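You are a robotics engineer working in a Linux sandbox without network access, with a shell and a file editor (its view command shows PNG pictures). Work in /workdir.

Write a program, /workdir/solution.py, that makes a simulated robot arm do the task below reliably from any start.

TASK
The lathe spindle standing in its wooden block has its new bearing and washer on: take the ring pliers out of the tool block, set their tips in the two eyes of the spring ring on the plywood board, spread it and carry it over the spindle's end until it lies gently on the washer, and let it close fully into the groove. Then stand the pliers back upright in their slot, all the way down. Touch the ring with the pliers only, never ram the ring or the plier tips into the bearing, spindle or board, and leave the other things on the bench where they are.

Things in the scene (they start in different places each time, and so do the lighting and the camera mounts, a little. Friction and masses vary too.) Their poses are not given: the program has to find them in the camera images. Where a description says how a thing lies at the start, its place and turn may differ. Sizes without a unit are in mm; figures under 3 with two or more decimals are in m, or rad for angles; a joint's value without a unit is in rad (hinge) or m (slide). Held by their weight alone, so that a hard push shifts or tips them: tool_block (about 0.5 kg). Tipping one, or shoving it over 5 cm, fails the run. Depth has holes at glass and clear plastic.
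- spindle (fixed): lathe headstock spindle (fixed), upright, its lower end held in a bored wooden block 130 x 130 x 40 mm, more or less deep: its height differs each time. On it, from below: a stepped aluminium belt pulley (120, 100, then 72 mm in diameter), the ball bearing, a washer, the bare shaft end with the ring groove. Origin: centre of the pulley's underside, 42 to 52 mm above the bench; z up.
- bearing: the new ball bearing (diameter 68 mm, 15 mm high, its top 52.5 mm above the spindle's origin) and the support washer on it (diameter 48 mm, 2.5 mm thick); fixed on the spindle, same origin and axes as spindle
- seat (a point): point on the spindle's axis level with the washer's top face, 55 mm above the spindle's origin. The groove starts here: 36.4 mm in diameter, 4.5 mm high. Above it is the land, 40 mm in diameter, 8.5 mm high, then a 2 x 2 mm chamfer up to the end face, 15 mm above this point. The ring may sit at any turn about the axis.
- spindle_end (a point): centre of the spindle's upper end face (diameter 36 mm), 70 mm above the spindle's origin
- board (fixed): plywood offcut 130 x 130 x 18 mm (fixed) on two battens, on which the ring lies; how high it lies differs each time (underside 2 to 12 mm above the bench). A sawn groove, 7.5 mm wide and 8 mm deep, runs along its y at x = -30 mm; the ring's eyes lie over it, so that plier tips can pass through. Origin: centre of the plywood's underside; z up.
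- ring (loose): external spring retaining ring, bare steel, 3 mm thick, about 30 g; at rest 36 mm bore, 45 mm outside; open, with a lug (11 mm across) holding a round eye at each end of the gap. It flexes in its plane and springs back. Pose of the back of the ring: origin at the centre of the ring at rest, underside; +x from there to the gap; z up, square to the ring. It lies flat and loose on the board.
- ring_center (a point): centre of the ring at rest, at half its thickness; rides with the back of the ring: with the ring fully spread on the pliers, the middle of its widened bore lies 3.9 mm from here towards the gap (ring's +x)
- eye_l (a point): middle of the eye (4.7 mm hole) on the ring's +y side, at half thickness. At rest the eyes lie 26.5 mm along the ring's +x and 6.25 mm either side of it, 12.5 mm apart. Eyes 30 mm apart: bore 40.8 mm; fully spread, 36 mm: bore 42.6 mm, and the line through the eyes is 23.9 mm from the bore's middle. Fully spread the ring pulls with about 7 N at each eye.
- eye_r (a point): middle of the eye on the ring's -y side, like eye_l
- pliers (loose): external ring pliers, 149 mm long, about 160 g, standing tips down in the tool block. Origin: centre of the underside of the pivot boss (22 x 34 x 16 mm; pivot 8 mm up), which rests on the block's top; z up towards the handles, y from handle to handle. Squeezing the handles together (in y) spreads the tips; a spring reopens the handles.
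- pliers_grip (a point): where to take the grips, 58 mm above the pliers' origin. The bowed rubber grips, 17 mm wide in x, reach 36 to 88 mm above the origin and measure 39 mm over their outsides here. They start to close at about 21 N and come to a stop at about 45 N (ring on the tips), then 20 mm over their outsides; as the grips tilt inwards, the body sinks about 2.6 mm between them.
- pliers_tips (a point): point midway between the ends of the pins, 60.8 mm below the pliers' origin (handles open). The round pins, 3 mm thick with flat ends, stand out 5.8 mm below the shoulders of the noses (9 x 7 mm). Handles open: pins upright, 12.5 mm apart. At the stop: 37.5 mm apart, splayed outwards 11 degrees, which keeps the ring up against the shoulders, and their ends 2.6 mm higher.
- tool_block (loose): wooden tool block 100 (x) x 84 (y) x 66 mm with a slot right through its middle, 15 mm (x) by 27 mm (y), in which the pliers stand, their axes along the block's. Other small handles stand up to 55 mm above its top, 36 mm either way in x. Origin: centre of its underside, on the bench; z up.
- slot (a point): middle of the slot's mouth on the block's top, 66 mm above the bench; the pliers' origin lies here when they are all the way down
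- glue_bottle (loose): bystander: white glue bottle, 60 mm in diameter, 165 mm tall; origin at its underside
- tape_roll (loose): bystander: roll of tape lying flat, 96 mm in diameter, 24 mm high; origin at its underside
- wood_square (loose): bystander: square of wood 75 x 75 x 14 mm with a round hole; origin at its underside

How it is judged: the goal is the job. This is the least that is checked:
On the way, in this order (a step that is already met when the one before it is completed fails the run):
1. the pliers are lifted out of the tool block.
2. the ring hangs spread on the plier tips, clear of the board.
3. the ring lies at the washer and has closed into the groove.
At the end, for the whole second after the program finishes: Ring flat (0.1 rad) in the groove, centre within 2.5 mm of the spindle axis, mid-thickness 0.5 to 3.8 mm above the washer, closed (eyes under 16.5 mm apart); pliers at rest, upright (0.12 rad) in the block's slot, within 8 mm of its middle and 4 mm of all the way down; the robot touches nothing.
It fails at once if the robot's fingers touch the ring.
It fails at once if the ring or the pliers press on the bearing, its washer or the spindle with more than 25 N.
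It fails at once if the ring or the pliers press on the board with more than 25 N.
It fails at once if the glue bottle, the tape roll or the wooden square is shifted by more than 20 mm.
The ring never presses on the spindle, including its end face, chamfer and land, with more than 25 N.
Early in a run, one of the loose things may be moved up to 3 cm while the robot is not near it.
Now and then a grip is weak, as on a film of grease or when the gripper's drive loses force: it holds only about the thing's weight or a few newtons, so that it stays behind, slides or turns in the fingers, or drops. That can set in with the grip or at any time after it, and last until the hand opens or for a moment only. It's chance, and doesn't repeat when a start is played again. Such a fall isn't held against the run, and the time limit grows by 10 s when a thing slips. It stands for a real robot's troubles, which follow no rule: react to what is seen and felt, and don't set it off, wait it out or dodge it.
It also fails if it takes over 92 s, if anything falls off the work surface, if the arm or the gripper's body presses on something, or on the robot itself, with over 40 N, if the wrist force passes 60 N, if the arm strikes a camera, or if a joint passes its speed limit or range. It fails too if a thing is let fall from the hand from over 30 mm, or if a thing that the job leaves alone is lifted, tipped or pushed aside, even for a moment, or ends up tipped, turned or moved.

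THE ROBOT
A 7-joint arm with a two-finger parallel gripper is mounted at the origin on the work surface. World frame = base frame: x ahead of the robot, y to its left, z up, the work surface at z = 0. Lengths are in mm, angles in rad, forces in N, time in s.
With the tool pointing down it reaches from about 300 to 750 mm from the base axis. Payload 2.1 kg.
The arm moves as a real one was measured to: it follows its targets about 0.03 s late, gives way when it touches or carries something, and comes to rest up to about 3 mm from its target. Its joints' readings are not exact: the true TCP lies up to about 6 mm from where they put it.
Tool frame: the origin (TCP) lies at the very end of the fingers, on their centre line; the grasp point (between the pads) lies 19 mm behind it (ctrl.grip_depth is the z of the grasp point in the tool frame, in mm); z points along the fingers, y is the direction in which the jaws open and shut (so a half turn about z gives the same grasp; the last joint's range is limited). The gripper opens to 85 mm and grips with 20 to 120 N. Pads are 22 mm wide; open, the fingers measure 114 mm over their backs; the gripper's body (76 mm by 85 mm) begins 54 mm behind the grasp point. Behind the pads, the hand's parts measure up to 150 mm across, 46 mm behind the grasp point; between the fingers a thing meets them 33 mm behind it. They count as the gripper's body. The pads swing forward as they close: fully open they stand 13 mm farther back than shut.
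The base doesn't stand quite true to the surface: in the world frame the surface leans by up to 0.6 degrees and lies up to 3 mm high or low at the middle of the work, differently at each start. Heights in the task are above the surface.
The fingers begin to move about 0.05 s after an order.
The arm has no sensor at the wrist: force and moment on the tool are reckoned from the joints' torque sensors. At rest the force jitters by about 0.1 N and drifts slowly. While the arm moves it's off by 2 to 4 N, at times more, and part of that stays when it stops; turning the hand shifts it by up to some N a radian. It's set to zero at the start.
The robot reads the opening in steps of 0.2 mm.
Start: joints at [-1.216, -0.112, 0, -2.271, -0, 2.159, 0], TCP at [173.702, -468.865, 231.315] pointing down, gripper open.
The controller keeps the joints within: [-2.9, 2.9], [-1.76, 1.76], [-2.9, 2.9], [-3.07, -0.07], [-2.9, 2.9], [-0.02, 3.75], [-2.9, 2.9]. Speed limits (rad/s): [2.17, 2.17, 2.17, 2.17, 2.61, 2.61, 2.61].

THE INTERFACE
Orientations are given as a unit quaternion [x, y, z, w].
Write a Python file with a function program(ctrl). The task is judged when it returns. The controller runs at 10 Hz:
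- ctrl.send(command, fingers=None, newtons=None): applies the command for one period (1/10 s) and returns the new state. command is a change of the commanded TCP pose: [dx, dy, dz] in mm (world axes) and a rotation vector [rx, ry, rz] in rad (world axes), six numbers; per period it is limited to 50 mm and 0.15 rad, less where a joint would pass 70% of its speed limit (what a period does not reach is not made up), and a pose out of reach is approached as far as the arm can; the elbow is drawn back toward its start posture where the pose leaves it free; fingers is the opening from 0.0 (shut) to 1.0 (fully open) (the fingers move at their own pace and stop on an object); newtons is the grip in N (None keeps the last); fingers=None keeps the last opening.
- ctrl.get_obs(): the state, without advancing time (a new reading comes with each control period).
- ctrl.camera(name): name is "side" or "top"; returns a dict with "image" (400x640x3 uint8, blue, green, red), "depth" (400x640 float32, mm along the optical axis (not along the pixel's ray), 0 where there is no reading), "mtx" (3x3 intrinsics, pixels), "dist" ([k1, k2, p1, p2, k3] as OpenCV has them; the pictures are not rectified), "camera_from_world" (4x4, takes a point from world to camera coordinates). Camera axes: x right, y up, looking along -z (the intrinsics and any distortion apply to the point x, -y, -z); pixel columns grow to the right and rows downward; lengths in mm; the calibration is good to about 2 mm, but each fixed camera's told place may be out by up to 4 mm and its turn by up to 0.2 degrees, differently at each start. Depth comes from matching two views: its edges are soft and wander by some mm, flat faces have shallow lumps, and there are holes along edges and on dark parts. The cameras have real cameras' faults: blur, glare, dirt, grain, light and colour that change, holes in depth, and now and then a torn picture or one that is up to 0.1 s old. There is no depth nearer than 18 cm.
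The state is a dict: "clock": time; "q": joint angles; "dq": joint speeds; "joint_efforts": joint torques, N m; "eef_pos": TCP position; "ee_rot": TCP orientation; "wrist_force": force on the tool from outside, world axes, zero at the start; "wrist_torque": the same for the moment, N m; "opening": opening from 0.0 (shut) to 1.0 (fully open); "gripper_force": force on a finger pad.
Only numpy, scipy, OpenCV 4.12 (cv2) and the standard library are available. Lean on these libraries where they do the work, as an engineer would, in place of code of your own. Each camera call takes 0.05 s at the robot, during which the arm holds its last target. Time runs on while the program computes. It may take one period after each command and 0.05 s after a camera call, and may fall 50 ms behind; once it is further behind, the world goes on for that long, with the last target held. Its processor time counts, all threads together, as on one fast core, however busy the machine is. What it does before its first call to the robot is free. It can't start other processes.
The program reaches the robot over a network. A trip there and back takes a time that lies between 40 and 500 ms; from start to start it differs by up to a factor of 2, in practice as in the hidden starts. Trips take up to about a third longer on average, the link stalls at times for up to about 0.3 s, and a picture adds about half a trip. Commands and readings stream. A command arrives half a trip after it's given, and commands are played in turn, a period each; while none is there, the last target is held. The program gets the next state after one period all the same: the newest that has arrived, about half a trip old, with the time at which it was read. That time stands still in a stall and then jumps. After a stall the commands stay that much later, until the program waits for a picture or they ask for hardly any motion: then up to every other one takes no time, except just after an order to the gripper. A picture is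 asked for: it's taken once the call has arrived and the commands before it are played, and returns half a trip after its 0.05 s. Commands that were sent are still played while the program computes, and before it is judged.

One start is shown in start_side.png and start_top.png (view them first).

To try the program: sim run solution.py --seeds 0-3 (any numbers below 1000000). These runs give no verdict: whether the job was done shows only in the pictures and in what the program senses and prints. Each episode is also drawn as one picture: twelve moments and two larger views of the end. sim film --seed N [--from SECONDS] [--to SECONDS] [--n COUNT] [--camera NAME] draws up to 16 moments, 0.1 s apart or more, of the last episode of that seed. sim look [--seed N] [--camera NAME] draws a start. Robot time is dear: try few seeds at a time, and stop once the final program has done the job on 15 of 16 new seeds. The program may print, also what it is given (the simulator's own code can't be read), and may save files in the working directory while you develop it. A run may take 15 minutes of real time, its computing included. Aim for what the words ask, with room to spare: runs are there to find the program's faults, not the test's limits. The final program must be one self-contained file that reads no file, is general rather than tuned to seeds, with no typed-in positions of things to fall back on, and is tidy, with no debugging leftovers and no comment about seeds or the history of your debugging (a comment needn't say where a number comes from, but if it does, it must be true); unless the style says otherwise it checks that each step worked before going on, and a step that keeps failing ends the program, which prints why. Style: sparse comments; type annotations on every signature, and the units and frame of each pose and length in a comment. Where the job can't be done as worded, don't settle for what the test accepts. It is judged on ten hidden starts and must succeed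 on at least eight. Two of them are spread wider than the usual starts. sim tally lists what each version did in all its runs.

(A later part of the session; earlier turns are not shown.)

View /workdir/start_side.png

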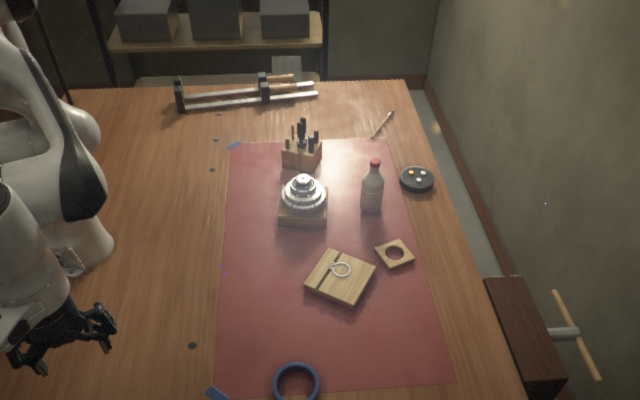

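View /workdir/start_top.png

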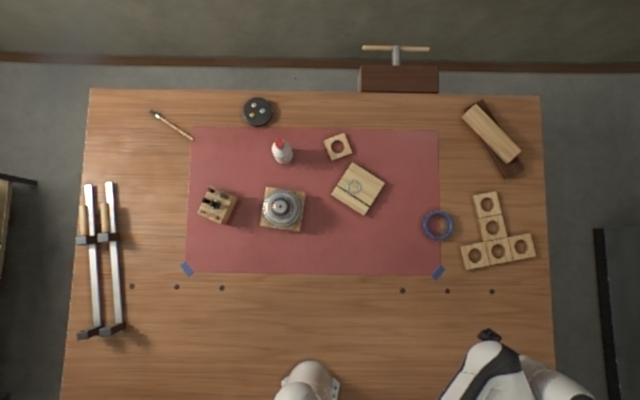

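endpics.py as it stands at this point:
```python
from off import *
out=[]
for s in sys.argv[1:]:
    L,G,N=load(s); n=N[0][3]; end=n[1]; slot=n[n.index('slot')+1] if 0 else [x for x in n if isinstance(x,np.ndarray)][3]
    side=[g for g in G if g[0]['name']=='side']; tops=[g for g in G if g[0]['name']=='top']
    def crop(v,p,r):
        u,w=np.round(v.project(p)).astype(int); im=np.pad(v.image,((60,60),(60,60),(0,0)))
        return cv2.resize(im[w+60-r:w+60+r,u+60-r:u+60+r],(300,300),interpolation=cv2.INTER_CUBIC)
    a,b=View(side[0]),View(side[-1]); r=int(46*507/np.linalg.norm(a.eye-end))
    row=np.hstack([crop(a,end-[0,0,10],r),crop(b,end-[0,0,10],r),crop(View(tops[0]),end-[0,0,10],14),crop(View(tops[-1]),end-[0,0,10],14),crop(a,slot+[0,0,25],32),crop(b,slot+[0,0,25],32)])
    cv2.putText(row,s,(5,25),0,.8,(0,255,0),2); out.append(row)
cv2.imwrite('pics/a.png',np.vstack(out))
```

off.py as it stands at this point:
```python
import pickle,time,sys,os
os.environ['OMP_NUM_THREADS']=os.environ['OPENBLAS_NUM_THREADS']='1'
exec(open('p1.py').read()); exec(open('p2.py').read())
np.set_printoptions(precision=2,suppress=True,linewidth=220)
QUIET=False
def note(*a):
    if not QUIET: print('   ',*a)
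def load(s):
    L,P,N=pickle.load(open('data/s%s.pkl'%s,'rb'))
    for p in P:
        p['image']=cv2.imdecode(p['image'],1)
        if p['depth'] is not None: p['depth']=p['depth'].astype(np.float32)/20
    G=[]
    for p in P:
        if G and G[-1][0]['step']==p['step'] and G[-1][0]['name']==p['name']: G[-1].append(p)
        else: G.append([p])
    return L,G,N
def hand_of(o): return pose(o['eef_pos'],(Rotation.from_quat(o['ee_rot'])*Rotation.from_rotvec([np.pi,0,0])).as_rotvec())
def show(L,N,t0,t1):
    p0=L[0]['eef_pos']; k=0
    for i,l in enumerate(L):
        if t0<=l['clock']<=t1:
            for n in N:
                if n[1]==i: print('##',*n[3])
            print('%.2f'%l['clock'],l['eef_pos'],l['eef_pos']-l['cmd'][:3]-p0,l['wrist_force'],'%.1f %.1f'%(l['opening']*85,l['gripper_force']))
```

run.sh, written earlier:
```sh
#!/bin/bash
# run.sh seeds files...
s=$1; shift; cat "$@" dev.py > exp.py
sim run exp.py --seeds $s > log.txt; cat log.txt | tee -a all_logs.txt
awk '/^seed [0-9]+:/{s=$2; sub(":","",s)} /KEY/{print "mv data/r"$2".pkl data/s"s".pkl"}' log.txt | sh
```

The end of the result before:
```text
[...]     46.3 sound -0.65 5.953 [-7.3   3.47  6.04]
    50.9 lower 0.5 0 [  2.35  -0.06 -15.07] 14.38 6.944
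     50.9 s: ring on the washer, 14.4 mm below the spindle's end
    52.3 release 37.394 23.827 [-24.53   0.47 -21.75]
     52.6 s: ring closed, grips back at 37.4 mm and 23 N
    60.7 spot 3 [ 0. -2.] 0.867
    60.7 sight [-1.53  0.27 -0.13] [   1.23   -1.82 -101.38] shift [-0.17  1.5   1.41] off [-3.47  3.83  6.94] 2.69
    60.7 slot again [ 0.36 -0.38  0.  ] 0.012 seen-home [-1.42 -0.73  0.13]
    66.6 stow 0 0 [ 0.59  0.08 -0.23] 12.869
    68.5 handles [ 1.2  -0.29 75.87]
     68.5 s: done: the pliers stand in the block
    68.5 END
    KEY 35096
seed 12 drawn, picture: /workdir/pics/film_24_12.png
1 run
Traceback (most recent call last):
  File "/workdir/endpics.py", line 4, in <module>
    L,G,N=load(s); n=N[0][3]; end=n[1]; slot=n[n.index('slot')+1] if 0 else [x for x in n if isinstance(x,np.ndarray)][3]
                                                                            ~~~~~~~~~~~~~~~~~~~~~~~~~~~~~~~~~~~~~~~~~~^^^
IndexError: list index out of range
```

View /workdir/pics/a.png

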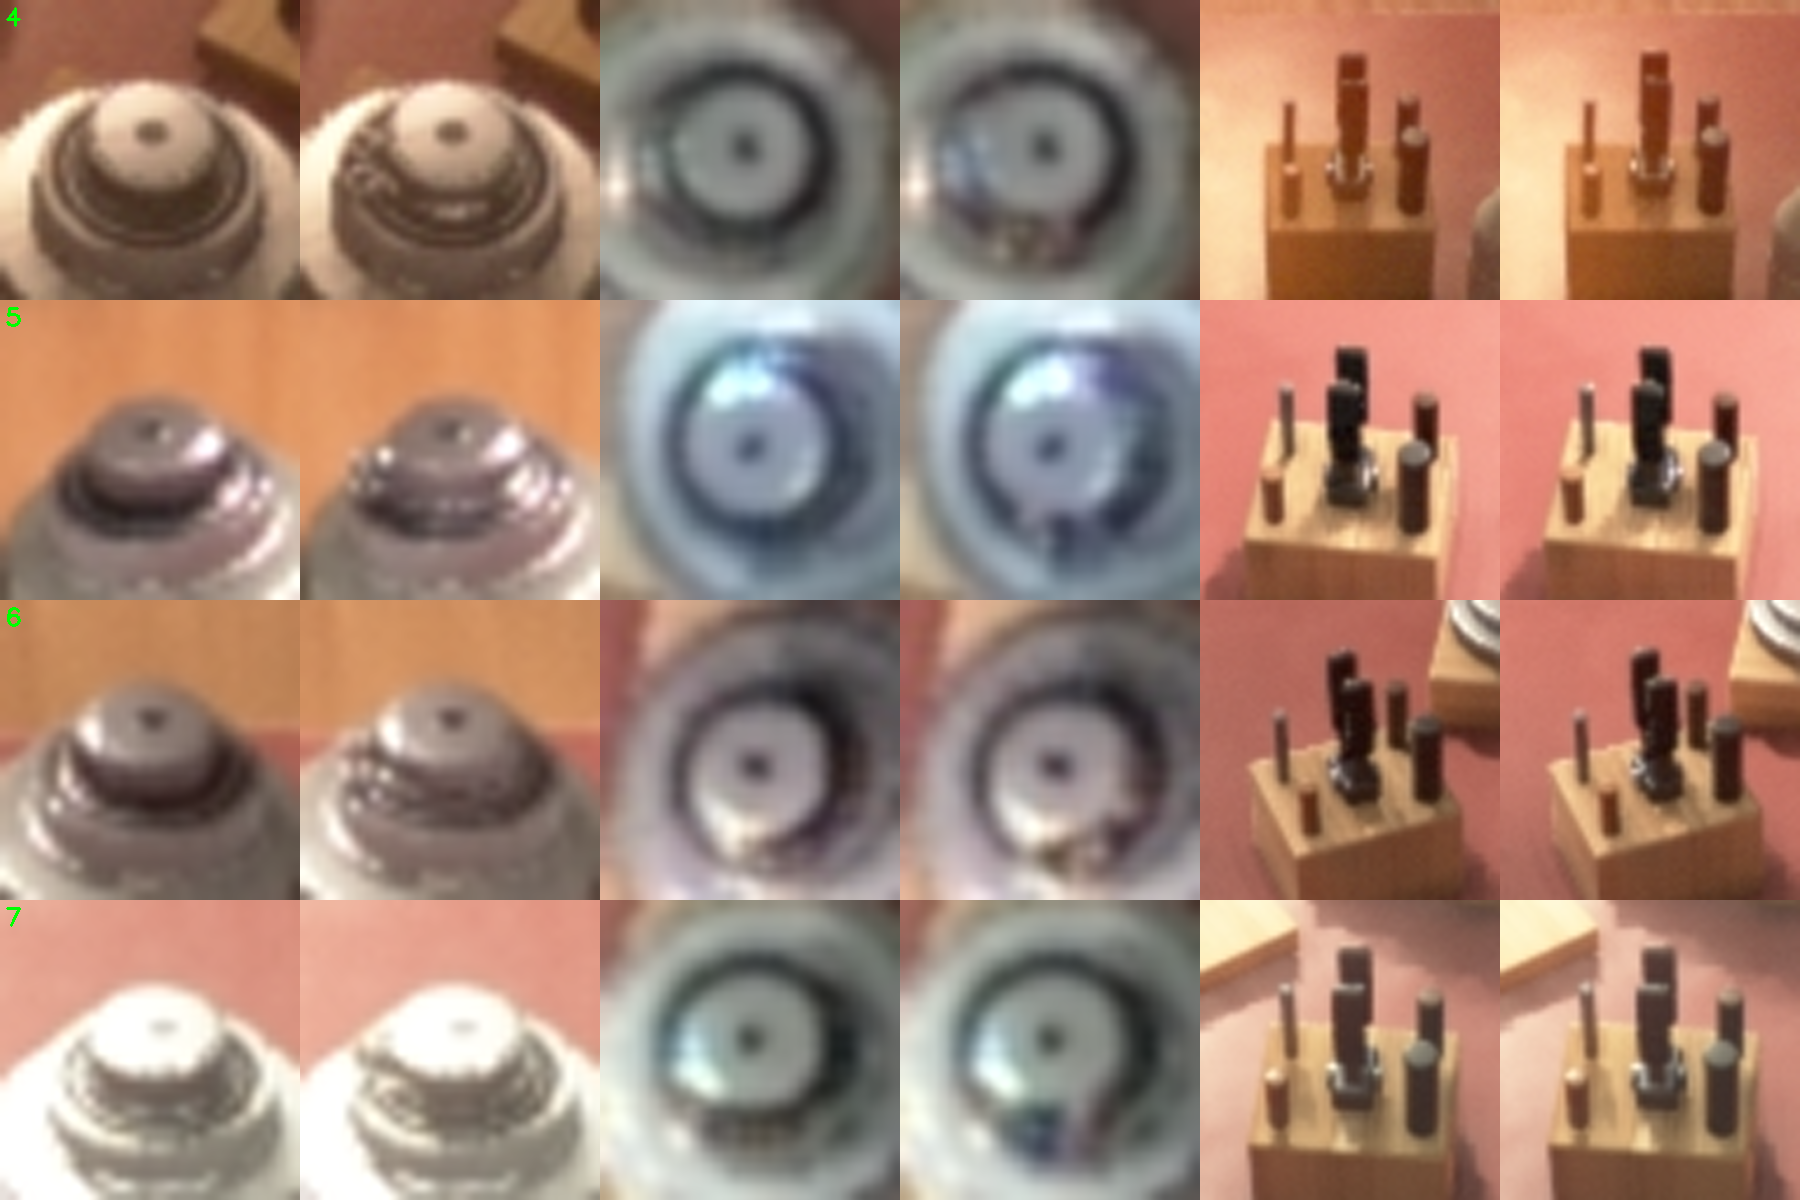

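```bash
cd /workdir; sed -i "s/n=N\[0\]\[3\]; end=n\[1\]; slot=.*/n=[x[3] for x in N if x[3][0]=='survey end'][0]; end=n[1]; slot=n[-3]/" endpics.py; python3 endpics.py 10 11 12; python3 - <<'E'
from off import *
L,G,N=load(10); show(L,N,6.2,8.2)
L,G,N=load(11); show(L,N,44,51)
E
```

View /workdir/pics/a.png

```text
6.29 [ 556.34 -350.53  116.59] [ 0.32 -1.14  2.77] [-0.89 -0.97 -0.02] 58.1 0.0
6.39 [ 555.52 -350.05  114.84] [-0.43 -0.7   2.32] [-1.3  -0.25  0.14] 58.1 0.0
6.48 [ 555.28 -349.93  113.54] [-0.76 -0.51  2.32] [-0.55 -0.89  1.25] 58.1 0.0
6.58 [ 555.41 -350.04  112.54] [-0.76 -0.54  2.63] [-0.17 -1.33  1.6 ] 58.1 0.0
6.69 [ 555.45 -350.04  111.16] [-0.83 -0.48  2.55] [-0.56 -2.15  1.29] 58.1 0.0
6.79 [ 555.59 -350.12  109.71] [-0.79 -0.5   2.4 ] [-1.48 -2.36  0.79] 58.1 0.0
6.89 [ 555.71 -350.19  108.38] [-0.75 -0.52  2.36] [-0.3  -1.61  0.1 ] 58.1 0.0
6.94 [ 555.76 -350.23  107.77] [-0.75 -0.53  3.05] [-0.51 -1.9   0.02] 58.1 0.0
7.09 [ 555.88 -350.3   105.9 ] [-0.66 -0.57  2.49] [-0.59 -2.72 -0.51] 58.1 0.0
7.19 [ 555.93 -350.32  104.57] [-0.63 -0.58  2.45] [ 0.35 -2.2  -1.29] 58.1 0.0
7.29 [ 555.96 -350.34  103.25] [-0.61 -0.59  2.43] [-0.28 -3.01  1.35] 58.1 0.0
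7.39 [ 555.97 -350.35  101.97] [-0.6  -0.6   2.45] [-0.48 -1.96  1.59] 58.1 0.0
7.49 [ 555.97 -350.35  100.69] [-0.6  -0.6   2.47] [-0.64 -1.98  2.36] 58.1 0.0
7.59 [ 555.97 -350.35   99.37] [-0.6  -0.6   1.15] [-2.54 -2.17  0.62] 58.1 0.0
7.69 [ 556.01 -350.38   98.47] [-0.55 -0.64  0.25] [-1.55 -2.61  0.07] 53.5 0.0
7.78 [ 556.08 -350.51   98.47] [-0.48 -0.76  0.25] [-1.22 -2.5   0.4 ] 39.8 0.3
7.89 [ 556.22 -350.62   98.64] [-0.34 -0.87  0.42] [-1.49 -2.75  0.13] 38.1 21.4
7.98 [ 556.23 -350.6    98.63] [-0.34 -0.85  0.41] [-1.68 -2.64  0.52] 38.1 21.4
## held 38.05392271662764 21.431902670301497 [ 0.43 -0.25 -4.06]
8.09 [ 556.22 -350.61   98.62] [-0.35 -0.86 -1.53] [-1.62 -2.49  0.81] 38.1 21.4
8.19 [ 556.27 -350.61   98.74] [-0.3  -0.86 -6.89] [-1.38 -2.36 -1.32] 38.1 21.3
44.08 [ 538.16 -288.15  227.94] [ 3.82 -1.4  -0.21] [ 3.07  2.27 -1.52] 17.4 58.6
44.18 [ 533.41 -286.26  228.32] [-0.93  0.49  0.17] [ 1.33 -0.02 -0.32] 17.4 58.6
44.28 [ 533.39 -286.29  227.42] [-0.95  0.46 -0.73] [ 1.52 -0.55 -0.05] 17.4 58.6
44.39 [ 533.56 -286.38  226.87] [-0.91  0.41 -0.38] [ 1.03 -0.34 -0.14] 17.4 58.6
44.48 [ 533.59 -286.4   226.79] [-0.96  0.41  0.44] [ 0.82 -0.02 -0.19] 17.4 58.6
44.58 [ 533.77 -286.48  226.01] [-0.87  0.33  0.56] [0.88 0.11 0.16] 17.4 58.6
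44.68 [ 534.04 -286.62  224.84] [-0.64  0.2   0.29] [ 2.57 -0.24 -1.08] 17.4 58.6
44.69 [ 534.06 -286.63  224.75] [-0.63  0.16  1.09] [ 2.48 -0.31 -1.01] 17.4 58.6
44.88 [ 534.14 -286.67  223.68] [-0.54  0.12  0.03] [ 3.08 -0.5  -1.68] 17.4 58.6
44.98 [ 534.13 -286.67  223.6 ] [-0.53  0.09  0.85] [ 3.12 -0.55 -1.83] 17.4 58.6
45.09 [ 533.99 -286.58  222.63] [-0.65  0.14  0.78] [ 2.84 -0.09 -2.67] 17.4 58.6
45.19 [ 533.99 -286.57  221.41] [-0.66  0.13  0.46] [ 1.64 -0.36 -2.83] 17.4 58.6
45.28 [ 534.03 -286.59  220.55] [-0.63  0.1   0.5 ] [ 1.87 -0.2  -2.76] 17.4 58.6
45.38 [ 534.02 -286.57  219.81] [-0.64  0.09  0.66] [ 1.83 -0.74 -4.15] 17.4 58.6
45.49 [ 533.99 -286.56  218.87] [-0.67  0.09  0.62] [ 1.77 -1.68 -4.2 ] 17.4 58.6
45.58 [ 534.   -286.55  218.01] [-0.67  0.09  0.66] [ 1.75 -1.66 -2.84] 17.4 58.6
45.69 [ 534.03 -286.57  217.21] [-0.63  0.07  0.76] [ 1.12 -1.49 -2.47] 17.4 58.6
45.78 [ 534.04 -286.56  216.76] [-0.63  0.07  1.21] [ 0.58 -1.26 -2.15] 17.4 58.7
45.88 [ 533.89 -286.49  216.12] [-0.78  0.15  1.47] [ 1.46 -0.62 -1.72] 17.4 58.7
45.98 [ 533.62 -286.33  215.04] [-1.05  0.3   1.29] [ 1.22 -0.45 -1.51] 17.4 58.8
46.08 [ 533.56 -286.3   214.48] [-1.11  0.34  1.63] [ 1.62  0.31 -0.86] 17.4 58.9
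46.18 [ 533.55 -286.29  214.27] [-1.12  0.35  2.32] [ 1.87  0.06 -0.52] 17.4 58.9
46.29 [ 533.33 -286.17  213.08] [-1.34  0.47  2.03] [ 2.29 -1.04 -1.42] 17.4 58.8
46.38 [ 533.4  -286.16  211.21] [-1.27  0.48  1.06] [ 2.85 -0.1  -1.67] 17.4 58.8
46.49 [ 533.66 -286.15  210.  ] [-1.01  0.49  0.75] [ 3.78  0.51 -1.99] 17.4 58.7
46.58 [ 533.69 -286.12  209.38] [-0.98  0.52  1.03] [ 3.87  0.17 -1.25] 17.4 58.7
46.68 [ 533.66 -286.1   208.59] [-1.01  0.54  1.14] [ 3.72  0.23 -0.87] 17.4 58.7
46.78 [ 533.68 -286.1   207.65] [-0.99  0.54  1.09] [ 3.23  0.45 -0.33] 17.4 58.7
46.88 [ 533.7  -286.1   206.69] [-0.97  0.53  1.03] [2.94 0.92 0.13] 17.4 58.7
46.98 [ 533.7  -286.09  205.82] [-0.97  0.54  1.07] [2.64 0.34 0.32] 17.4 58.7
47.08 [ 533.68 -286.08  204.92] [-0.99  0.55  1.07] [2.25 0.29 0.63] 17.4 58.6
47.18 [ 534.24 -286.41  204.17] [-0.43  0.23  1.22] [ 2.45 -0.67  1.  ] 17.4 58.6
47.28 [ 534.16 -286.36  203.22] [-0.51  0.28  1.17] [ 1.99 -0.22  0.88] 17.4 58.6
47.38 [ 534.27 -286.42  202.75] [-0.4   0.22  1.6 ] [ 1.03 -0.45  2.58] 17.4 58.7
47.48 [ 534.22 -286.39  202.55] [-0.45  0.25  2.3 ] [ 0.63 -0.42  2.83] 17.4 58.8
47.59 [ 534.34 -286.45  202.11] [-0.33  0.18  2.76] [1.3  0.39 3.63] 17.4 59.0
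47.68 [ 534.35 -286.44  202.03] [-0.32  0.19  3.58] [1.26 0.7  4.91] 17.4 59.1
## lower 0.5 0 [  0.84   0.06 -14.75] 14.09608365919338 6.499025818651461
47.78 [ 534.41 -286.48  201.9 ] [-0.26  0.15  2.45] [1.12 0.93 6.45] 17.4 59.2
47.89 [ 534.47 -286.51  201.86] [0.07 0.13 2.41] [1.39 1.19 6.66] 17.4 59.3
47.99 [ 534.47 -286.51  201.85] [0.33 0.13 2.4 ] [1.16 0.96 6.49] 18.5 43.0
48.09 [ 534.46 -286.51  201.86] [0.59 0.13 2.41] [1.1  1.4  7.24] 20.2 40.4
48.18 [ 534.47 -286.52  201.89] [0.86 0.12 2.44] [1.04 2.17 7.18] 21.3 38.2
48.28 [ 534.38 -286.47  201.88] [1.05 0.17 2.43] [0.84 2.01 7.  ] 23.1 35.7
48.38 [ 534.17 -286.36  201.83] [1.1  0.27 2.38] [1.   2.26 7.27] 24.9 33.4
48.48 [ 533.91 -286.25  201.74] [1.11 0.39 2.3 ] [1.26 2.52 6.  ] 26.4 31.2
48.59 [ 533.61 -286.18  201.56] [1.08 0.45 2.12] [1.25 2.39 5.59] 28.6 28.6
48.68 [ 533.36 -286.33  201.42] [1.1  0.3  1.98] [2.01 2.14 4.83] 29.7 27.6
48.78 [ 533.1  -286.45  201.2 ] [1.1  0.19 1.76] [2.23 1.88 4.46] 31.5 25.9
48.89 [ 532.83 -286.64  200.89] [ 1.1  -0.    1.45] [0.59 1.35 3.97] 33.4 23.9
48.98 [ 532.62 -286.79  200.67] [ 1.15 -0.15  1.23] [1.89 1.28 2.7 ] 34.8 23.3
49.08 [ 532.4  -286.83  200.35] [ 0.93 -0.19  0.91] [2.34 1.35 4.35] 35.9 22.8
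49.19 [ 532.12 -286.71  200.02] [ 0.65 -0.07  0.59] [2.66 2.17 3.78] 37.4 21.7
## release 37.3940281030445 21.725843347376212 [-25.28  -0.22 -21.29]
49.29 [ 532.12 -286.71  200.03] [ 0.66 -0.07  0.59] [2.75 2.04 3.92] 37.4 21.7
49.39 [ 532.12 -286.71  200.02] [ 0.66 -0.07  0.59] [2.71 2.04 3.71] 37.4 21.7
49.48 [ 532.12 -286.71  200.02] [ 0.65 -0.07  0.58] [2.72 2.14 3.99] 37.4 21.7
49.58 [ 532.12 -286.71  200.02] [ 0.65 -0.07  0.07] [2.7  2.1  3.91] 37.4 21.7
49.68 [ 532.12 -286.71  200.04] [ 0.66 -0.07 -1.27] [2.59 1.95 3.63] 37.4 21.7
49.78 [ 532.15 -286.73  200.16] [ 0.68 -0.09 -3.07] [2.15 2.17 1.9 ] 37.4 21.6
49.88 [ 532.21 -286.76  200.45] [ 0.74 -0.12 -4.99] [1.93 1.98 0.28] 37.4 21.5
49.98 [ 532.23 -286.77  201.47] [ 0.77 -0.13 -6.17] [ 2.08  1.99 -0.  ] 37.4 21.5
50.08 [ 531.89 -286.6   203.88] [ 0.42  0.04 -5.68] [ 3.72  0.77 -1.06] 37.4 21.7
50.19 [ 531.83 -286.65  206.92] [ 0.36 -0.01 -4.  ] [ 1.92 -0.62 -0.43] 37.4 21.8
50.28 [ 531.87 -286.75  208.54] [ 0.4  -0.11 -2.89] [ 2.05 -1.03 -1.04] 37.4 21.8
50.38 [ 531.9  -286.78  209.36] [ 0.43 -0.14 -6.58] [ 2.96  0.3  -0.81] 37.4 21.8
50.48 [ 531.95 -286.82  210.1 ] [  0.48  -0.18 -17.45] [ 2.79  0.2  -2.  ] 37.4 21.8
50.58 [ 532.26 -287.02  214.96] [  0.79  -0.38 -28.47] [ 3.52  0.98 -3.69] 37.4 21.8
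50.68 [ 532.58 -287.27  228.33] [  1.11  -0.64 -32.39] [ 1.6   0.82 -1.13] 37.4 21.8
50.78 [ 532.23 -287.21  247.32] [  0.76  -0.57 -29.28] [1.43 1.48 0.05] 37.4 21.8
50.88 [ 531.7  -287.04  265.6 ] [  0.23  -0.4  -22.61] [ 2.91 -0.03 -1.84] 37.4 21.8
50.99 [ 531.64 -287.11  281.2 ] [  0.17  -0.48 -11.52] [ 1.18 -0.41  0.25] 37.4 21.8
```

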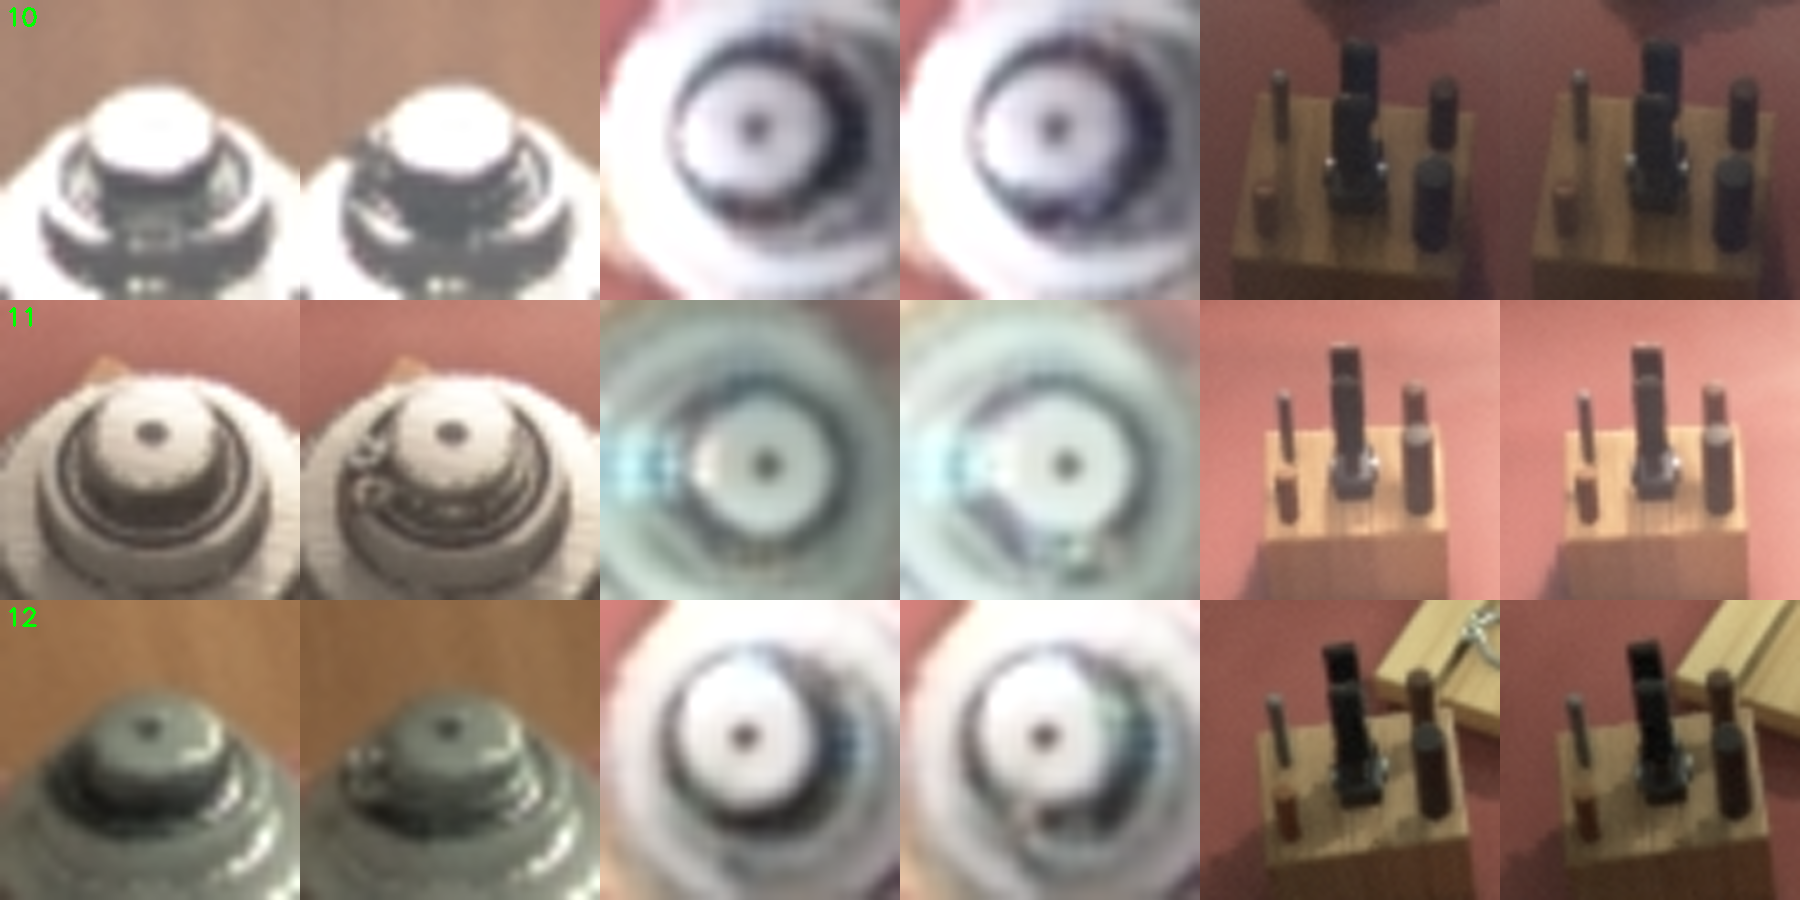

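```bash
cd /workdir && cat p1.py
```

```bash
cd /workdir && cat p2.py
```

```bash
cd /workdir && cat dev.py run.sh endpics.py f1.py f2.py f3.py; sim tally; ls
```

```text
"""Fit a retaining ring on a lathe spindle with ring pliers.

Lengths are in mm, angles in rad, forces in N. A pose is a 4x4 matrix. Three frames are used:
  robot: the world as the joint readings give it;
  seen:  the world as the side camera gives it, some mm from the robot frame;
  hand:  origin at the TCP, x along the tool's x, z from the fingers up to the wrist.
"""
from __future__ import annotations

from typing import Any, Callable, Sequence

import cv2
import numpy as np
from scipy.optimize import least_squares
from scipy.spatial.transform import Rotation
from scipy.special import ndtr

Array = np.ndarray
Vector = Sequence[float] | Array
Solids = list[Array]  # convex bodies, each given by its corners

ORIGIN = np.zeros(3)
UP = np.array([0.0, 0.0, 1.0])
LUMA = np.array([0.114, 0.587, 0.299])

# Pliers frame, mm.
TIPS = np.array([0.0, 0.0, -60.8])
GRIP = np.array([0.0, 0.0, 58.0])
PIVOT = np.array([0.0, 0.0, 8.0])
RING_TOP = -53.3  # z of the ring's top face on the spread tips
FULL_TURN = 0.19  # of each half of the pliers at the stop
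# Heights, mm.
BLOCK_HEIGHT = 66.0
RING_THICKNESS = 3.0
SEAT_DEPTH = 15.0  # washer below the spindle's end
# From the line through the eyes to the middle of the bore, mm.
BORE_AT_REST = 26.5
BORE_SPREAD = 23.9


class Failure(Exception):
    """A step did not work."""


class Slip(Failure):
    """The pliers have moved in the fingers, or left them."""


# ---------------------------------------------------------------- geometry

def pose(position: Vector = (0, 0, 0), rotvec: Vector = (0, 0, 0)) -> Array:
    matrix = np.eye(4)
    matrix[:3, :3] = cv2.Rodrigues(np.array(rotvec, float))[0]
    matrix[:3, 3] = position
    return matrix


def apply(frame: Array, points: Vector) -> Array:
    return np.asarray(points, float) @ frame[:3, :3].T + frame[:3, 3]


def turn_about(point: Array, rotvec: Vector) -> Array:
    return pose(point, rotvec) @ pose(-point)


def rotvec_of(frame: Array) -> Array:
    return Rotation.from_matrix(frame[:3, :3]).as_rotvec()


def yaw_of(frame: Array) -> float:
    return float(np.arctan2(frame[1, 0], frame[0, 0]))


def circle(radius: float, count: int = 24, start: float = 0.0, stop: float = 2 * np.pi) -> Array:
    angles = np.linspace(start, stop, count + 1)
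    return radius * np.c_[np.cos(angles), np.sin(angles)]


def prism(outline: Array, *heights: float) -> Array:
    return np.concatenate([np.c_[outline, np.full(len(outline), z)] for z in heights])


def cuboid(low: Vector, high: Vector, bevel: float = 0.0) -> Array:
    signs = np.array([[x, y, z] for x in (-1, 1) for y in (-1, 1) for z in (-1, 1)])
    middle, half = np.add(high, low) / 2, np.subtract(high, low) / 2
    return np.concatenate([middle + signs * (half - bevel * (1 - axis)) for axis in np.eye(3)])


def band(inner: float, outer: float, count: int, start: float = 0.0, stop: float = 2 * np.pi) -> Solids:
    a, b = circle(inner, count, start, stop), circle(outer, count, start, stop)
    return [np.r_[a[i:i + 2], b[i:i + 2]] for i in range(count)]


def placed(frame: Array, groups: list[Solids]) -> list[Solids]:
    return [[apply(frame, solid) for solid in group] for group in groups]


# ---------------------------------------------------------------- shapes

def jaw_turn(opening: float) -> float:
    """Turn of each half of the pliers, for a gripper opening in mm."""
    return float(np.clip((37.8 - opening) * 0.0096, 0.0, FULL_TURN))


def jaw_point(point: Vector, turn: float) -> Array:
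    """Where a point of the +y jaw goes, in the pliers frame."""
    return apply(turn_about(PIVOT, [turn, 0, 0]), point)


def pliers_shape(turn: float) -> list[Solids]:
    """Boss and noses, in the pliers frame."""
    nose = [cuboid([-5, 2.6, -22], [5, 11.2, 1], 1.1), cuboid([-4.5, 2.75, -55], [4.5, 9.75, -10], 1.1),
            prism(circle(1.5, 8) + [0, 6.25], -55, -60.8)]
    nose = [jaw_point(solid, turn) for solid in nose]
    rivet = prism(circle(7.5, 12) + [0, 8], -14, 14)[:, [2, 0, 1]]
    return [[cuboid([-11, -17, 0], [11, 17, 16], 2.3), rivet], nose + [solid * [1, -1, 1] for solid in nose]]


def spread_ring_shape() -> list[Solids]:
    """Top and sides of the ring on the spread tips, in the pliers frame."""
    parts = [quad + [BORE_SPREAD, 0] for quad in band(21.3, 25.8, 16, -2.45, 2.45)]
    parts += [circle(5.5, 8) + [0, side * 18] for side in (-1, 1)]
    return [[prism(part, RING_TOP) for part in parts], [prism(part, RING_TOP, RING_TOP - RING_THICKNESS) for part in parts]]


def ring_outline() -> tuple[Solids, Solids]:
    """Band and lugs of the ring at rest, in the ring frame (x, y)."""
    lug = [quad + [BORE_AT_REST, 6.25] for quad in band(2.35, 5.5, 8)]
    lug.append(np.array([[18.0, 5.7], [19.3, 10.1], [23.7, 9.1], [22.3, 4.9]]))
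    return band(18, 22.5, 20, 0.4, 2 * np.pi - 0.4), lug + [quad * [1, -1] for quad in lug]


def spindle_shape() -> list[Solids]:
    """Faces from the top down, with the origin at the middle of the spindle's end."""
    def part(radius: float, *heights: float) -> Array:
        return prism(circle(radius, 32), *heights)
    return [[part(4.3, 0)], [part(18, 0)], [np.r_[part(18, 0), part(20, -2)]], [part(20, -2, -10.5)],
            [part(18.2, -10.5, -15)], [part(24, -15)], [part(24, -15, -17.5)], [part(29.5, -17.5)],
            [part(34, -17.5)], [part(34, -17.5, -32.5)]]


# ---------------------------------------------------------------- pictures

class View:
    """The median of some pictures from one camera, with its calibration."""

    def __init__(self, frames: list[dict[str, Any]]) -> None:
        self.frames = frames
        self.mtx = np.asarray(frames[0]["mtx"], float)
        self.dist = np.asarray(frames[0]["dist"], float)
        self.from_world = np.diag([1.0, -1, -1, 1]) @ frames[0]["camera_from_world"]
        self.eye = np.linalg.inv(self.from_world)[:3, 3]
        self.image = np.sort([frame["image"] for frame in frames], axis=0)[len(frames) // 2]

    def project(self, points: Array) -> Array:
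        local = apply(self.from_world, points)
        xy = local[..., :2] / local[..., 2:]
        r2 = (xy ** 2).sum(-1, keepdims=True)
        return xy * (1 + self.dist[0] * r2 + self.dist[1] * r2 ** 2) * np.diag(self.mtx)[:2] + self.mtx[:2, 2]

    def rays(self, pixels: Array) -> Array:
        xy = cv2.undistortPoints(np.asarray(pixels, float).reshape(-1, 1, 2), self.mtx, self.dist)[:, 0]
        return np.c_[xy, np.ones(len(xy))] @ self.from_world[:3, :3]

    def on_plane(self, pixels: Array, plane: Array) -> Array:
        """Where pixels meet the x-y plane of a pose, in that pose's frame."""
        eye, rays = apply(np.linalg.inv(plane), self.eye), self.rays(pixels) @ plane[:3, :3]
        return eye - rays * (eye[2] / rays[:, 2:])

    def across(self, point: Array) -> Array:
        """Unit vectors to the right of, above and along the line of sight to a point."""
        along = (point - self.eye) / np.linalg.norm(point - self.eye)
        right = np.cross(along, UP) / np.hypot(*along[:2])
        return np.array([right, np.cross(right, along), along])

    def cloud(self) -> Array:
        depth = np.array([frame["depth"] for frame in self.frames])
        count = (depth > 0).sum(0)
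        v, u = np.nonzero(2 * count > len(depth))
        points = self.eye + self.rays(np.c_[u, v]) * (depth.sum(0)[v, u] / count[v, u])[:, None]
        reach = np.hypot(points[:, 0], points[:, 1])
        return points[(reach > 230) & (reach < 860) & (points[:, 0] > 150) & (points[:, 2] < 180)]

    def rectified(self, plane: Array, xs: Array, ys: Array) -> Array:
        grid = np.stack(np.meshgrid(xs, ys, [0.0], indexing="ij"), -1)[:, :, 0]
        where = self.project(apply(plane, grid)).astype(np.float32)
        return cv2.remap(self.image.astype(np.float32), where, None, cv2.INTER_CUBIC, borderMode=cv2.BORDER_REPLICATE)


class Patch:
    """The part of a view around some points, in which shapes can be drawn."""
    FINE = 8

    def __init__(self, view: View, points: Array, margin: int) -> None:
        self.view = view
        pixels, size = view.project(points), np.array(view.image.shape[1::-1])
        self.low = np.clip(np.floor(pixels.min(0)) - margin, 0, size - 8).astype(int)
        self.high = np.clip(np.ceil(pixels.max(0)) + margin, self.low + 8, size).astype(int)
        self.shape = tuple(self.high - self.low)[::-1]
        self.pixels = np.indices(self.shape)[::-1].reshape(2, -1).T + self.low

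    def cut(self, view: View) -> Array:
        return view.image[self.low[1]:self.high[1], self.low[0]:self.high[0]].astype(float)

    def cover(self, groups: list[Solids], blur: float = 0.55) -> Array:
        """The share of each pixel (rows) that each group (columns, nearest first) takes."""
        canvas = np.zeros(np.multiply(self.shape, self.FINE), np.uint8)
        totals = [np.zeros(len(self.pixels))]
        for group in groups:
            fine = (self.view.project(np.concatenate(group)) - self.low + 0.5) * self.FINE - 0.5
            for corners in np.split(np.round(fine * 16).astype(np.int32), np.cumsum([len(s) for s in group[:-1]], dtype=int)):
                cv2.fillConvexPoly(canvas, cv2.convexHull(corners), 255, cv2.LINE_8, 4)
            small = cv2.resize(canvas, self.shape[::-1], interpolation=cv2.INTER_AREA) / 255.0
            totals.append(cv2.GaussianBlur(small, (0, 0), blur).ravel())
        return np.diff(totals, axis=0).T


def unexplained(basis: Array, values: Array, weight: Array) -> Array:
    """What is left of the values after a weighted linear fit."""
    weighted = basis.T * weight ** 2
    return values - basis @ np.linalg.solve(weighted @ basis + 1e-3 * np.eye(len(weighted)), weighted @ values)


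def robust_weight(basis: Array, values: Array, weight: Array) -> Array:
    """Pixel weights that scale the misfit to about 1 and play down outliers."""
    result = weight
    for _ in range(2):
        misfit = unexplained(basis, values, result) * weight
        scale = 1.5 * np.median(np.abs(misfit[weight > 0])) + 1.0
        result = weight / np.sqrt(1 + (misfit / scale / 2) ** 2)
    return result / scale


def refine(misfit_near: Callable[[Array], Callable[[Array], Array]], start: Vector, step: Vector) -> Array:
    """Reweighted least squares: misfit_near(x) gives the misfit with its weights fixed at x."""
    x, step = np.array(start, float), np.array(step, float)
    for _ in range(4):
        misfit, origin = misfit_near(x), x

        def scaled(u: Array) -> Array:
            return misfit(origin + u * step)

        def slope(u: Array) -> Array:
            return np.stack([scaled(u + d) - scaled(u - d) for d in np.eye(len(u))], 1) / 2

        change = least_squares(scaled, np.zeros(len(x)), slope, max_nfev=4, ftol=3e-3).x
        x = origin + change * step
        if np.abs(change).max() < 0.25:
            break
    return x


# ---------------------------------------------------------------- the bench, from depth

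class Bench:
    """Heights above the work surface, from one camera's depth and in that camera's world."""
    CELL = 4.0
    CORNER = np.array([140.0, -880.0])
    CELLS = (190, 440)

    def __init__(self, view: View) -> None:
        self.points = view.cloud()
        low = self.points[np.abs(self.points[:, 2]) < 20][::5]
        terms, keep = np.c_[low[:, :2], np.ones(len(low))], np.ones(len(low), bool)
        for tolerance in (8, 5, 4):
            self.plane = np.linalg.lstsq(terms[keep], low[keep, 2], rcond=None)[0]
            keep = np.abs(terms @ self.plane - low[:, 2]) < tolerance
        self.heights = self.points[:, 2] - self.points[:, :2] @ self.plane[:2] - self.plane[2]
        grid = np.full(self.CELLS, -99, np.float32)
        np.maximum.at(grid, tuple(((self.points[:, :2] - self.CORNER) // self.CELL).astype(int).T), self.heights)
        self.grid = np.where(grid < -90, cv2.dilate(grid, np.ones((3, 3))), grid)

    def frame(self, xy: Vector, height: float, yaw: float = 0.0) -> Array:
        """A pose square to the surface."""
        lean = [self.plane[1], -self.plane[0], 0]
        return pose([xy[0], xy[1], self.plane @ [xy[0], xy[1], 1] + height], lean) @ pose(rotvec=yaw * UP)

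    def near(self, xy: Vector, radius: float) -> tuple[Array, Array]:
        keep = np.hypot(*(self.points[:, :2] - xy[:2]).T) < radius
        return self.points[keep, :2], self.heights[keep]

    def share(self, low: float, high: float, inner: float, outer: float) -> Array:
        """For each cell, the share of a ring around it whose height is between low and high."""
        n = int(outer / self.CELL) + 1
        radius = np.hypot(*np.mgrid[-n:n + 1, -n:n + 1]) * self.CELL
        kernel = ((radius >= inner) & (radius <= outer)).astype(np.float32)
        return cv2.filter2D(((self.grid > low) & (self.grid < high)).astype(np.float32), -1, kernel / kernel.sum())

    def within(self, xy: Array, radius: float) -> Array:
        cells = self.CORNER + (np.indices(self.CELLS).transpose(1, 2, 0) + 0.5) * self.CELL
        return np.linalg.norm(cells - xy, axis=2) < radius

    def best(self, score: Array, name: str) -> Array:
        _, peak, _, cell = cv2.minMaxLoc(cv2.GaussianBlur(score, (0, 0), 1.5))
        if peak < 0.3:
            raise Failure(f"the {name} was not found")
        return self.CORNER + (np.array(cell[::-1]) + 0.5) * self.CELL

    def fit_box(self, xy: Vector, half: Vector, height: float, yaws: Vector) -> Array:
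        """x, y, yaw and height of a box's top."""
        points, heights = self.near(xy, np.hypot(*half) + 12)
        points, heights = points[heights < height + 12], heights[heights < height + 12]

        def misfit(x: Array) -> Array:
            local = (points - x[:2]) @ pose(rotvec=x[2] * UP)[:2, :2]
            return x[3] * ndtr((half - np.abs(local)) / 3).prod(1) - heights

        start = min((np.r_[xy[:2], yaw, height] for yaw in yaws), key=lambda x: np.abs(misfit(x)).sum())
        return least_squares(misfit, start, loss="soft_l1", f_scale=3, x_scale=[1, 1, 0.02, 1], ftol=1e-4).x

    def fit_spindle(self, xy: Vector) -> Array:
        """x, y and height of the spindle's end."""
        points, heights = self.near(xy, 62)
        radii, drops = [0, 15, 22, 32, 38, 48, 52, 62], [0, 1, 12, 20, 38, 46, 54, 60]
        x = least_squares(lambda x: x[2] - np.interp(np.hypot(*(points - x[:2]).T), radii, drops) - heights,
                          np.r_[xy[:2], 117], loss="soft_l1", f_scale=3, ftol=1e-4).x
        return np.r_[x[:2], np.median(self.near(x, 13)[1])]

    def find_handles(self, slot: Array) -> Array | None:
        """Middle of what stands over a slot as high as only the pliers do, in the slot's frame."""
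        local = apply(np.linalg.inv(slot), self.points)
        local = local[(np.abs(local[:, :2]) < [24, 34]).all(1) & (local[:, 2] > 62) & (local[:, 2] < 100)]
        return local.mean(0) if len(local) >= 12 else None

    def find_spindle(self) -> Array:
        return self.fit_spindle(self.best(self.share(98, 135, 0, 20) * self.share(48, 100, 38, 56), "spindle"))

    def find_board(self) -> Array:
        xy = self.best(self.share(15, 36, 0, 64) * (1 - 0.5 * self.share(15, 36, 85, 100)), "board")
        return self.fit_box(xy, (65, 65), 25, np.arange(-0.8, 0.8, 0.1))

    def find_block(self) -> Array:
        score = self.share(58, 75, 22, 42) * (1 - self.share(56, 999, 68, 85)) * (1 - self.share(-9, 50, 0, 40))
        score *= np.minimum(self.share(110, 175, 0, 22) / 0.15, 1)
        return self.fit_box(self.best(score, "tool block"), (50, 42), BLOCK_HEIGHT, np.arange(-1.55, 1.6, 0.1))


# ---------------------------------------------------------------- fine poses, from colour

def locate_board(view: View, rough: Array) -> Array:
    """Pose of the board's top, set by its groove, from one that is right up to quarter turns."""
    xs, ys = np.arange(-44, -15.9, 0.5), np.arange(-56, 57, 2.0)

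    def darkness(frame: Array) -> Array:
        grey = view.rectified(frame, xs, ys).sum(2)
        return np.median(grey, 0) - grey

    frame = max((rough @ pose(rotvec=k * np.pi / 2 * UP) for k in range(4)),
                key=lambda f: np.median(darkness(f), 1).max())
    trace = xs[cv2.GaussianBlur(darkness(frame), (0, 0), sigmaX=0.5, sigmaY=3).argmax(0)]
    x, slope = least_squares(lambda c: c[0] + c[1] * ys - trace, [np.median(trace), 0], loss="cauchy",
                             f_scale=0.6, x_scale=[1, 0.02]).x
    return frame @ pose([x + 30, 0, 0], -slope * UP)


def spot_ring(view: View, board: Array) -> tuple[Array, float]:
    """Rough middle of the ring in the board frame, and how plainly it shows."""
    xs = np.arange(-60, 60.1, 1.0)
    marks = view.rectified(board @ pose(1.5 * UP), xs, xs)
    marks -= np.median(marks, 1, keepdims=True)  # grain and groove run along y
    marks = (marks - cv2.GaussianBlur(marks, (0, 0), 10)).reshape(-1, 3)
    strength = np.sqrt((marks @ np.linalg.inv(np.cov(marks.T) + np.eye(3)) * marks).sum(1)).clip(0, 4)
    radius = np.hypot(*np.mgrid[-30:31, -30:31])
    kernel, inside = np.exp(-((radius - 20.3) / 2.5) ** 2), (radius > 10) & (radius < 30)
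    kernel = (kernel - kernel[inside].mean()) * inside
    score = cv2.filter2D(strength.reshape(len(xs), -1), -1, kernel / kernel[kernel > 0].sum(), borderType=cv2.BORDER_CONSTANT)
    _, peak, _, cell = cv2.minMaxLoc(score[12:-12, 12:-12])
    return xs[12:][list(cell[::-1])], peak


def locate_ring(view: View, board: Array) -> Array | None:
    """x, y (mm) of the ring's middle and its turn (0: gap towards the groove) in the board frame, if it is seen."""
    middle, plainness = spot_ring(view, board)
    note("plainness", plainness)
    if plainness < 0.8:
        return None
    patch = Patch(view, apply(board, prism(circle(40) + middle, 0)), 0)
    local = view.on_plane(patch.pixels, board)[:, :2]
    use = (np.abs(local).max(1) < 61) & (np.abs(local - middle).max(1) < 38)
    colour, local = patch.cut(view).reshape(-1, 3)[use], local[use]
    channels = [colour @ LUMA, colour[:, 2] - colour[:, 0]]
    stripes = np.exp(-0.5 * ((local[:, :1] - np.arange(local[:, 0].min(), local[:, 0].max() + 2, 2)) / 1.5) ** 2)
    s = (local - middle) / 30
    wood = np.c_[stripes / stripes.sum(1, keepdims=True), s[:, 1], s[:, 1] ** 2, s[:, 0] * s[:, 1]]
    body, lugs = ring_outline()
    shape = [[prism(q, RING_THICKNESS) for q in body], [prism(q, RING_THICKNESS) for q in lugs],
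             [prism(q, 0, RING_THICKNESS) for q in body + lugs]]

    def bases(x: Array) -> list[Array]:
        sharp = patch.cover(placed(board @ pose([x[0], x[1], 0], (np.pi + x[2]) * UP), shape))
        soft = cv2.GaussianBlur(sharp.reshape(*patch.shape, -1), (0, 0), 0.85).reshape(sharp.shape)  # hue is blurred more
        return [np.c_[c, c[:, :1] * s, wood * (1 - c.sum(1, keepdims=True))] for c in (sharp[use], soft[use])]

    def misfit_near(x0: Array) -> Callable[[Array], Array]:
        weights = [robust_weight(b, c, 1 / np.sqrt(1 + 8 * b[:, :3].sum(1))) for b, c in zip(bases(x0), channels)]
        return lambda x: np.concatenate([unexplained(b, c, w) * w for b, c, w in zip(bases(x), channels, weights)])

    def roughness(turn: float) -> float:
        return sum(np.log(np.abs(unexplained(b, c, np.ones(len(c)))).mean()) for b, c in zip(bases(np.r_[middle, turn]), channels))

    turn = min(np.arange(-12, 12) * np.pi / 12, key=roughness)
    return refine(misfit_near, [*middle, turn], [0.4, 0.4, 0.02])


def locate_spindle(view: View, rough: Array) -> Array:
    """Pose of the spindle's end, at the height of a rough one."""
    shape = spindle_shape()
    patch = Patch(view, apply(rough, prism(circle(36), 2, -28)), 1)
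    grey = patch.cut(view).reshape(-1, 3) @ LUMA
    u = 2 * (patch.pixels - view.project(rough[:3, 3])) / patch.shape[1]

    def basis(x: Array) -> Array:
        faces = patch.cover(placed(rough @ pose([x[0], x[1], 0]), shape))
        rest = 1 - faces.sum(1, keepdims=True)
        return np.c_[rest, rest * u, faces, faces[:, 1:] * u[:, :1], faces[:, 2:] * u[:, :1] ** 2, faces[:, 2:] * u[:, :1] ** 3]

    def misfit_near(x0: Array) -> Callable[[Array], Array]:
        start = basis(x0)
        weight = robust_weight(start, grey, 1.0 * (start[:, 0] < 0.2))
        return lambda x: unexplained(basis(x), grey, weight) * weight

    return rough @ pose([*refine(misfit_near, [0, 0], [0.4, 0.4]), 0])


def light(patch: Patch, view: View) -> Array:
    """Brightness with the camera's gamma undone, in which its blur is linear."""
    return 255 * (patch.cut(view) / 255) ** 2.2 @ LUMA


def spot_dark(view: View, empty: View, guesses: list[list[Solids]], top: Array, reach: int) -> tuple[int, Array, float]:
    """Which guess best matches what has darkened below a point, its shift in pixels and its score (up to 1)."""
    patch = Patch(view, np.concatenate([s for guess in guesses for group in guess for s in group]), reach + 4)
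    now, before = patch.cut(view) @ LUMA, patch.cut(empty) @ LUMA
    before *= np.median(now / (before + 1))
    black = np.percentile(now, 2)
    contrast = np.maximum(before - black, 1)
    trust = (np.minimum(contrast / 50, 1) ** 2).astype(np.float32)
    evidence = trust * np.clip(3 * (before - now) / contrast - 1.5, -1, 1).astype(np.float32)
    below = (patch.pixels[:, 1] > view.project(top)[1]).reshape(patch.shape)
    results = []
    for index, guess in enumerate(guesses):
        cover = patch.cover(guess).sum(1).reshape(patch.shape)
        around = (cv2.dilate(cover, np.ones((5, 5))) > 0.5) & (cover < 0.2)
        score = 0.0
        for mask, sign in ((cover > 0.7, 0.5), (around, -0.5)):
            mask = (mask & below)[reach:-reach, reach:-reach].astype(np.float32)
            score = score + sign * cv2.matchTemplate(evidence, mask, cv2.TM_CCORR) / (cv2.matchTemplate(trust, mask, cv2.TM_CCORR) + 2)
        _, peak, _, where = cv2.minMaxLoc(score)
        results.append((index, np.array(where, float) - reach, peak))
    return max(results, key=lambda result: result[2])


class Outline:
    """Compares a picture with a shape drawn in front of the empty view."""

    def __init__(self, view: View, empty: View, shape: list[Solids], top: Array) -> None:
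        self.patch = Patch(view, np.concatenate([solid for group in shape for solid in group]), 7)
        self.now, self.before = light(self.patch, view), light(self.patch, empty)
        self.inside = self.patch.pixels[:, 1] > view.project(top)[1]
        self.rows = (self.patch.pixels[:, 1:] - self.patch.pixels[:, 1].mean()) / 20

    def misfit_near(self, shape: list[Solids]) -> Callable[[list[Solids]], Array]:
        """The first two groups are dark; any further ones are shiny, and count for less."""
        cover = self.patch.cover(shape)
        covered = cover.sum(1)
        free = ((covered < 0.02) & self.inside).reshape(self.patch.shape)
        shade = cv2.GaussianBlur(free * self.now, (0, 0), 1.7) / (cv2.GaussianBlur(free * self.before, (0, 0), 1.7) + 1e-9)
        behind = (shade * self.before).ravel()

        def problem(c: Array) -> tuple[Array, Array]:
            return np.c_[c, c[:, 1:3] * self.rows], self.now.ravel() - behind * (1 - c.sum(1))

        trust = ((covered > 0.005) & self.inside) / np.sqrt(1 + 2 * covered ** 2 + 12 * cover[:, 2:].sum(1))
        weight = robust_weight(*problem(cover), trust)
        return lambda moved: unexplained(*problem(self.patch.cover(moved)), weight) * weight


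def pixel_shift(view: View, point: Array, shift: Array) -> Array:
    """A shift in pixels as mm to the right of and above the line of sight to a point."""
    return view.across(point)[:2] @ (view.on_plane(view.project(point) + shift, pose(point))[0])


def locate_fingers(view: View, empty: View, hand: Array) -> Array:
    """Shift from the robot frame to the seen frame across the line of sight, from the shut fingertips."""
    axes = view.across(hand[:3, 3])[:2]

    def shape(x: Array) -> list[Solids]:
        return placed(pose(x @ axes) @ hand, [[cuboid([-11, -10, 0], [11, 10, 40], 1)]])

    _, shift, score = spot_dark(view, empty, [shape(np.zeros(2))], apply(hand, [0, 0, 14]), 7)
    note("spot fingers", shift, score)
    if score < 0.4:
        raise Failure("the fingers are not seen")
    start = pixel_shift(view, hand[:3, 3], shift)
    outline = Outline(view, empty, shape(start), apply(hand, [0, 0, 10]) + start @ axes)

    def misfit_near(x0: Array) -> Callable[[Array], Array]:
        misfit = outline.misfit_near(shape(x0))
        return lambda x: misfit(shape(x))

    return refine(misfit_near, start, [0.4, 0.4]) @ axes


def locate_pliers(looks: list[tuple[View, Array]], empty: View, grip: Array, turn: float, with_ring: bool,
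                  slack: Vector) -> tuple[Array, Array]:
    """From views and the hand's expected seen pose in each: the hand's shift across the line of sight and
    the pliers' pose in the hand. slack: how far roll, pitch and yaw may be from those of grip."""
    shape = pliers_shape(turn) + (spread_ring_shape() if with_ring else [])
    view, hand = looks[-1]
    axes = view.across(apply(hand @ grip, TIPS))[:2]

    def held(x: Array) -> Array:  # x: shift right and up, roll, pitch, yaw, and offset along the pads
        return grip @ pose([x[5], 0, 0]) @ turn_about(GRIP, x[2:5])

    def drawn(x: Array, hand: Array) -> list[Solids]:
        return placed(pose(x[:2] @ axes) @ hand @ held(x), shape)

    starts = [np.array([0, 0, 0, pitch, 0, 0]) for pitch in np.arange(-3, 4) * 0.1]
    index, shift, score = spot_dark(view, empty, [drawn(x, hand)[:2] for x in starts], (hand @ grip)[:3, 3], 9)
    note("spot", index, shift, score)
    if score < 0.4:
        raise Slip("the pliers are not seen in the hand")
    start = starts[index]
    start[:2] = pixel_shift(view, apply(hand @ grip, TIPS), shift)
    outlines = [Outline(v, empty, drawn(start, h), apply(h @ held(start), [0, 0, 6]) + start[:2] @ axes) for v, h in looks]
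    spread = np.r_[50, 50, slack, 1.0 if len(looks) > 1 else 0.1]
    # The tips' place is fitted rather than the grips', so that it stays put while the turns are tried.
    lever = np.zeros((6, 6))
    lever[:2, 2:5] = -axes @ (hand @ grip)[:3, :3] @ np.cross(np.eye(3), TIPS - GRIP).T
    mix = np.eye(6) + lever

    def misfit_near(y0: Array) -> Callable[[Array], Array]:
        misfits = [outline.misfit_near(drawn(mix @ y0, h)) for outline, (_, h) in zip(outlines, looks)]
        return lambda y: np.concatenate([misfit(drawn(mix @ y, h)) for misfit, (_, h) in zip(misfits, looks)]
                                        + [3 * (mix @ y) / spread])

    x = mix @ refine(misfit_near, np.linalg.solve(mix, start), [0.4, 0.4, 0.008, 0.008, 0.025, 0.4])
    return x[:2] @ axes, held(x)
```

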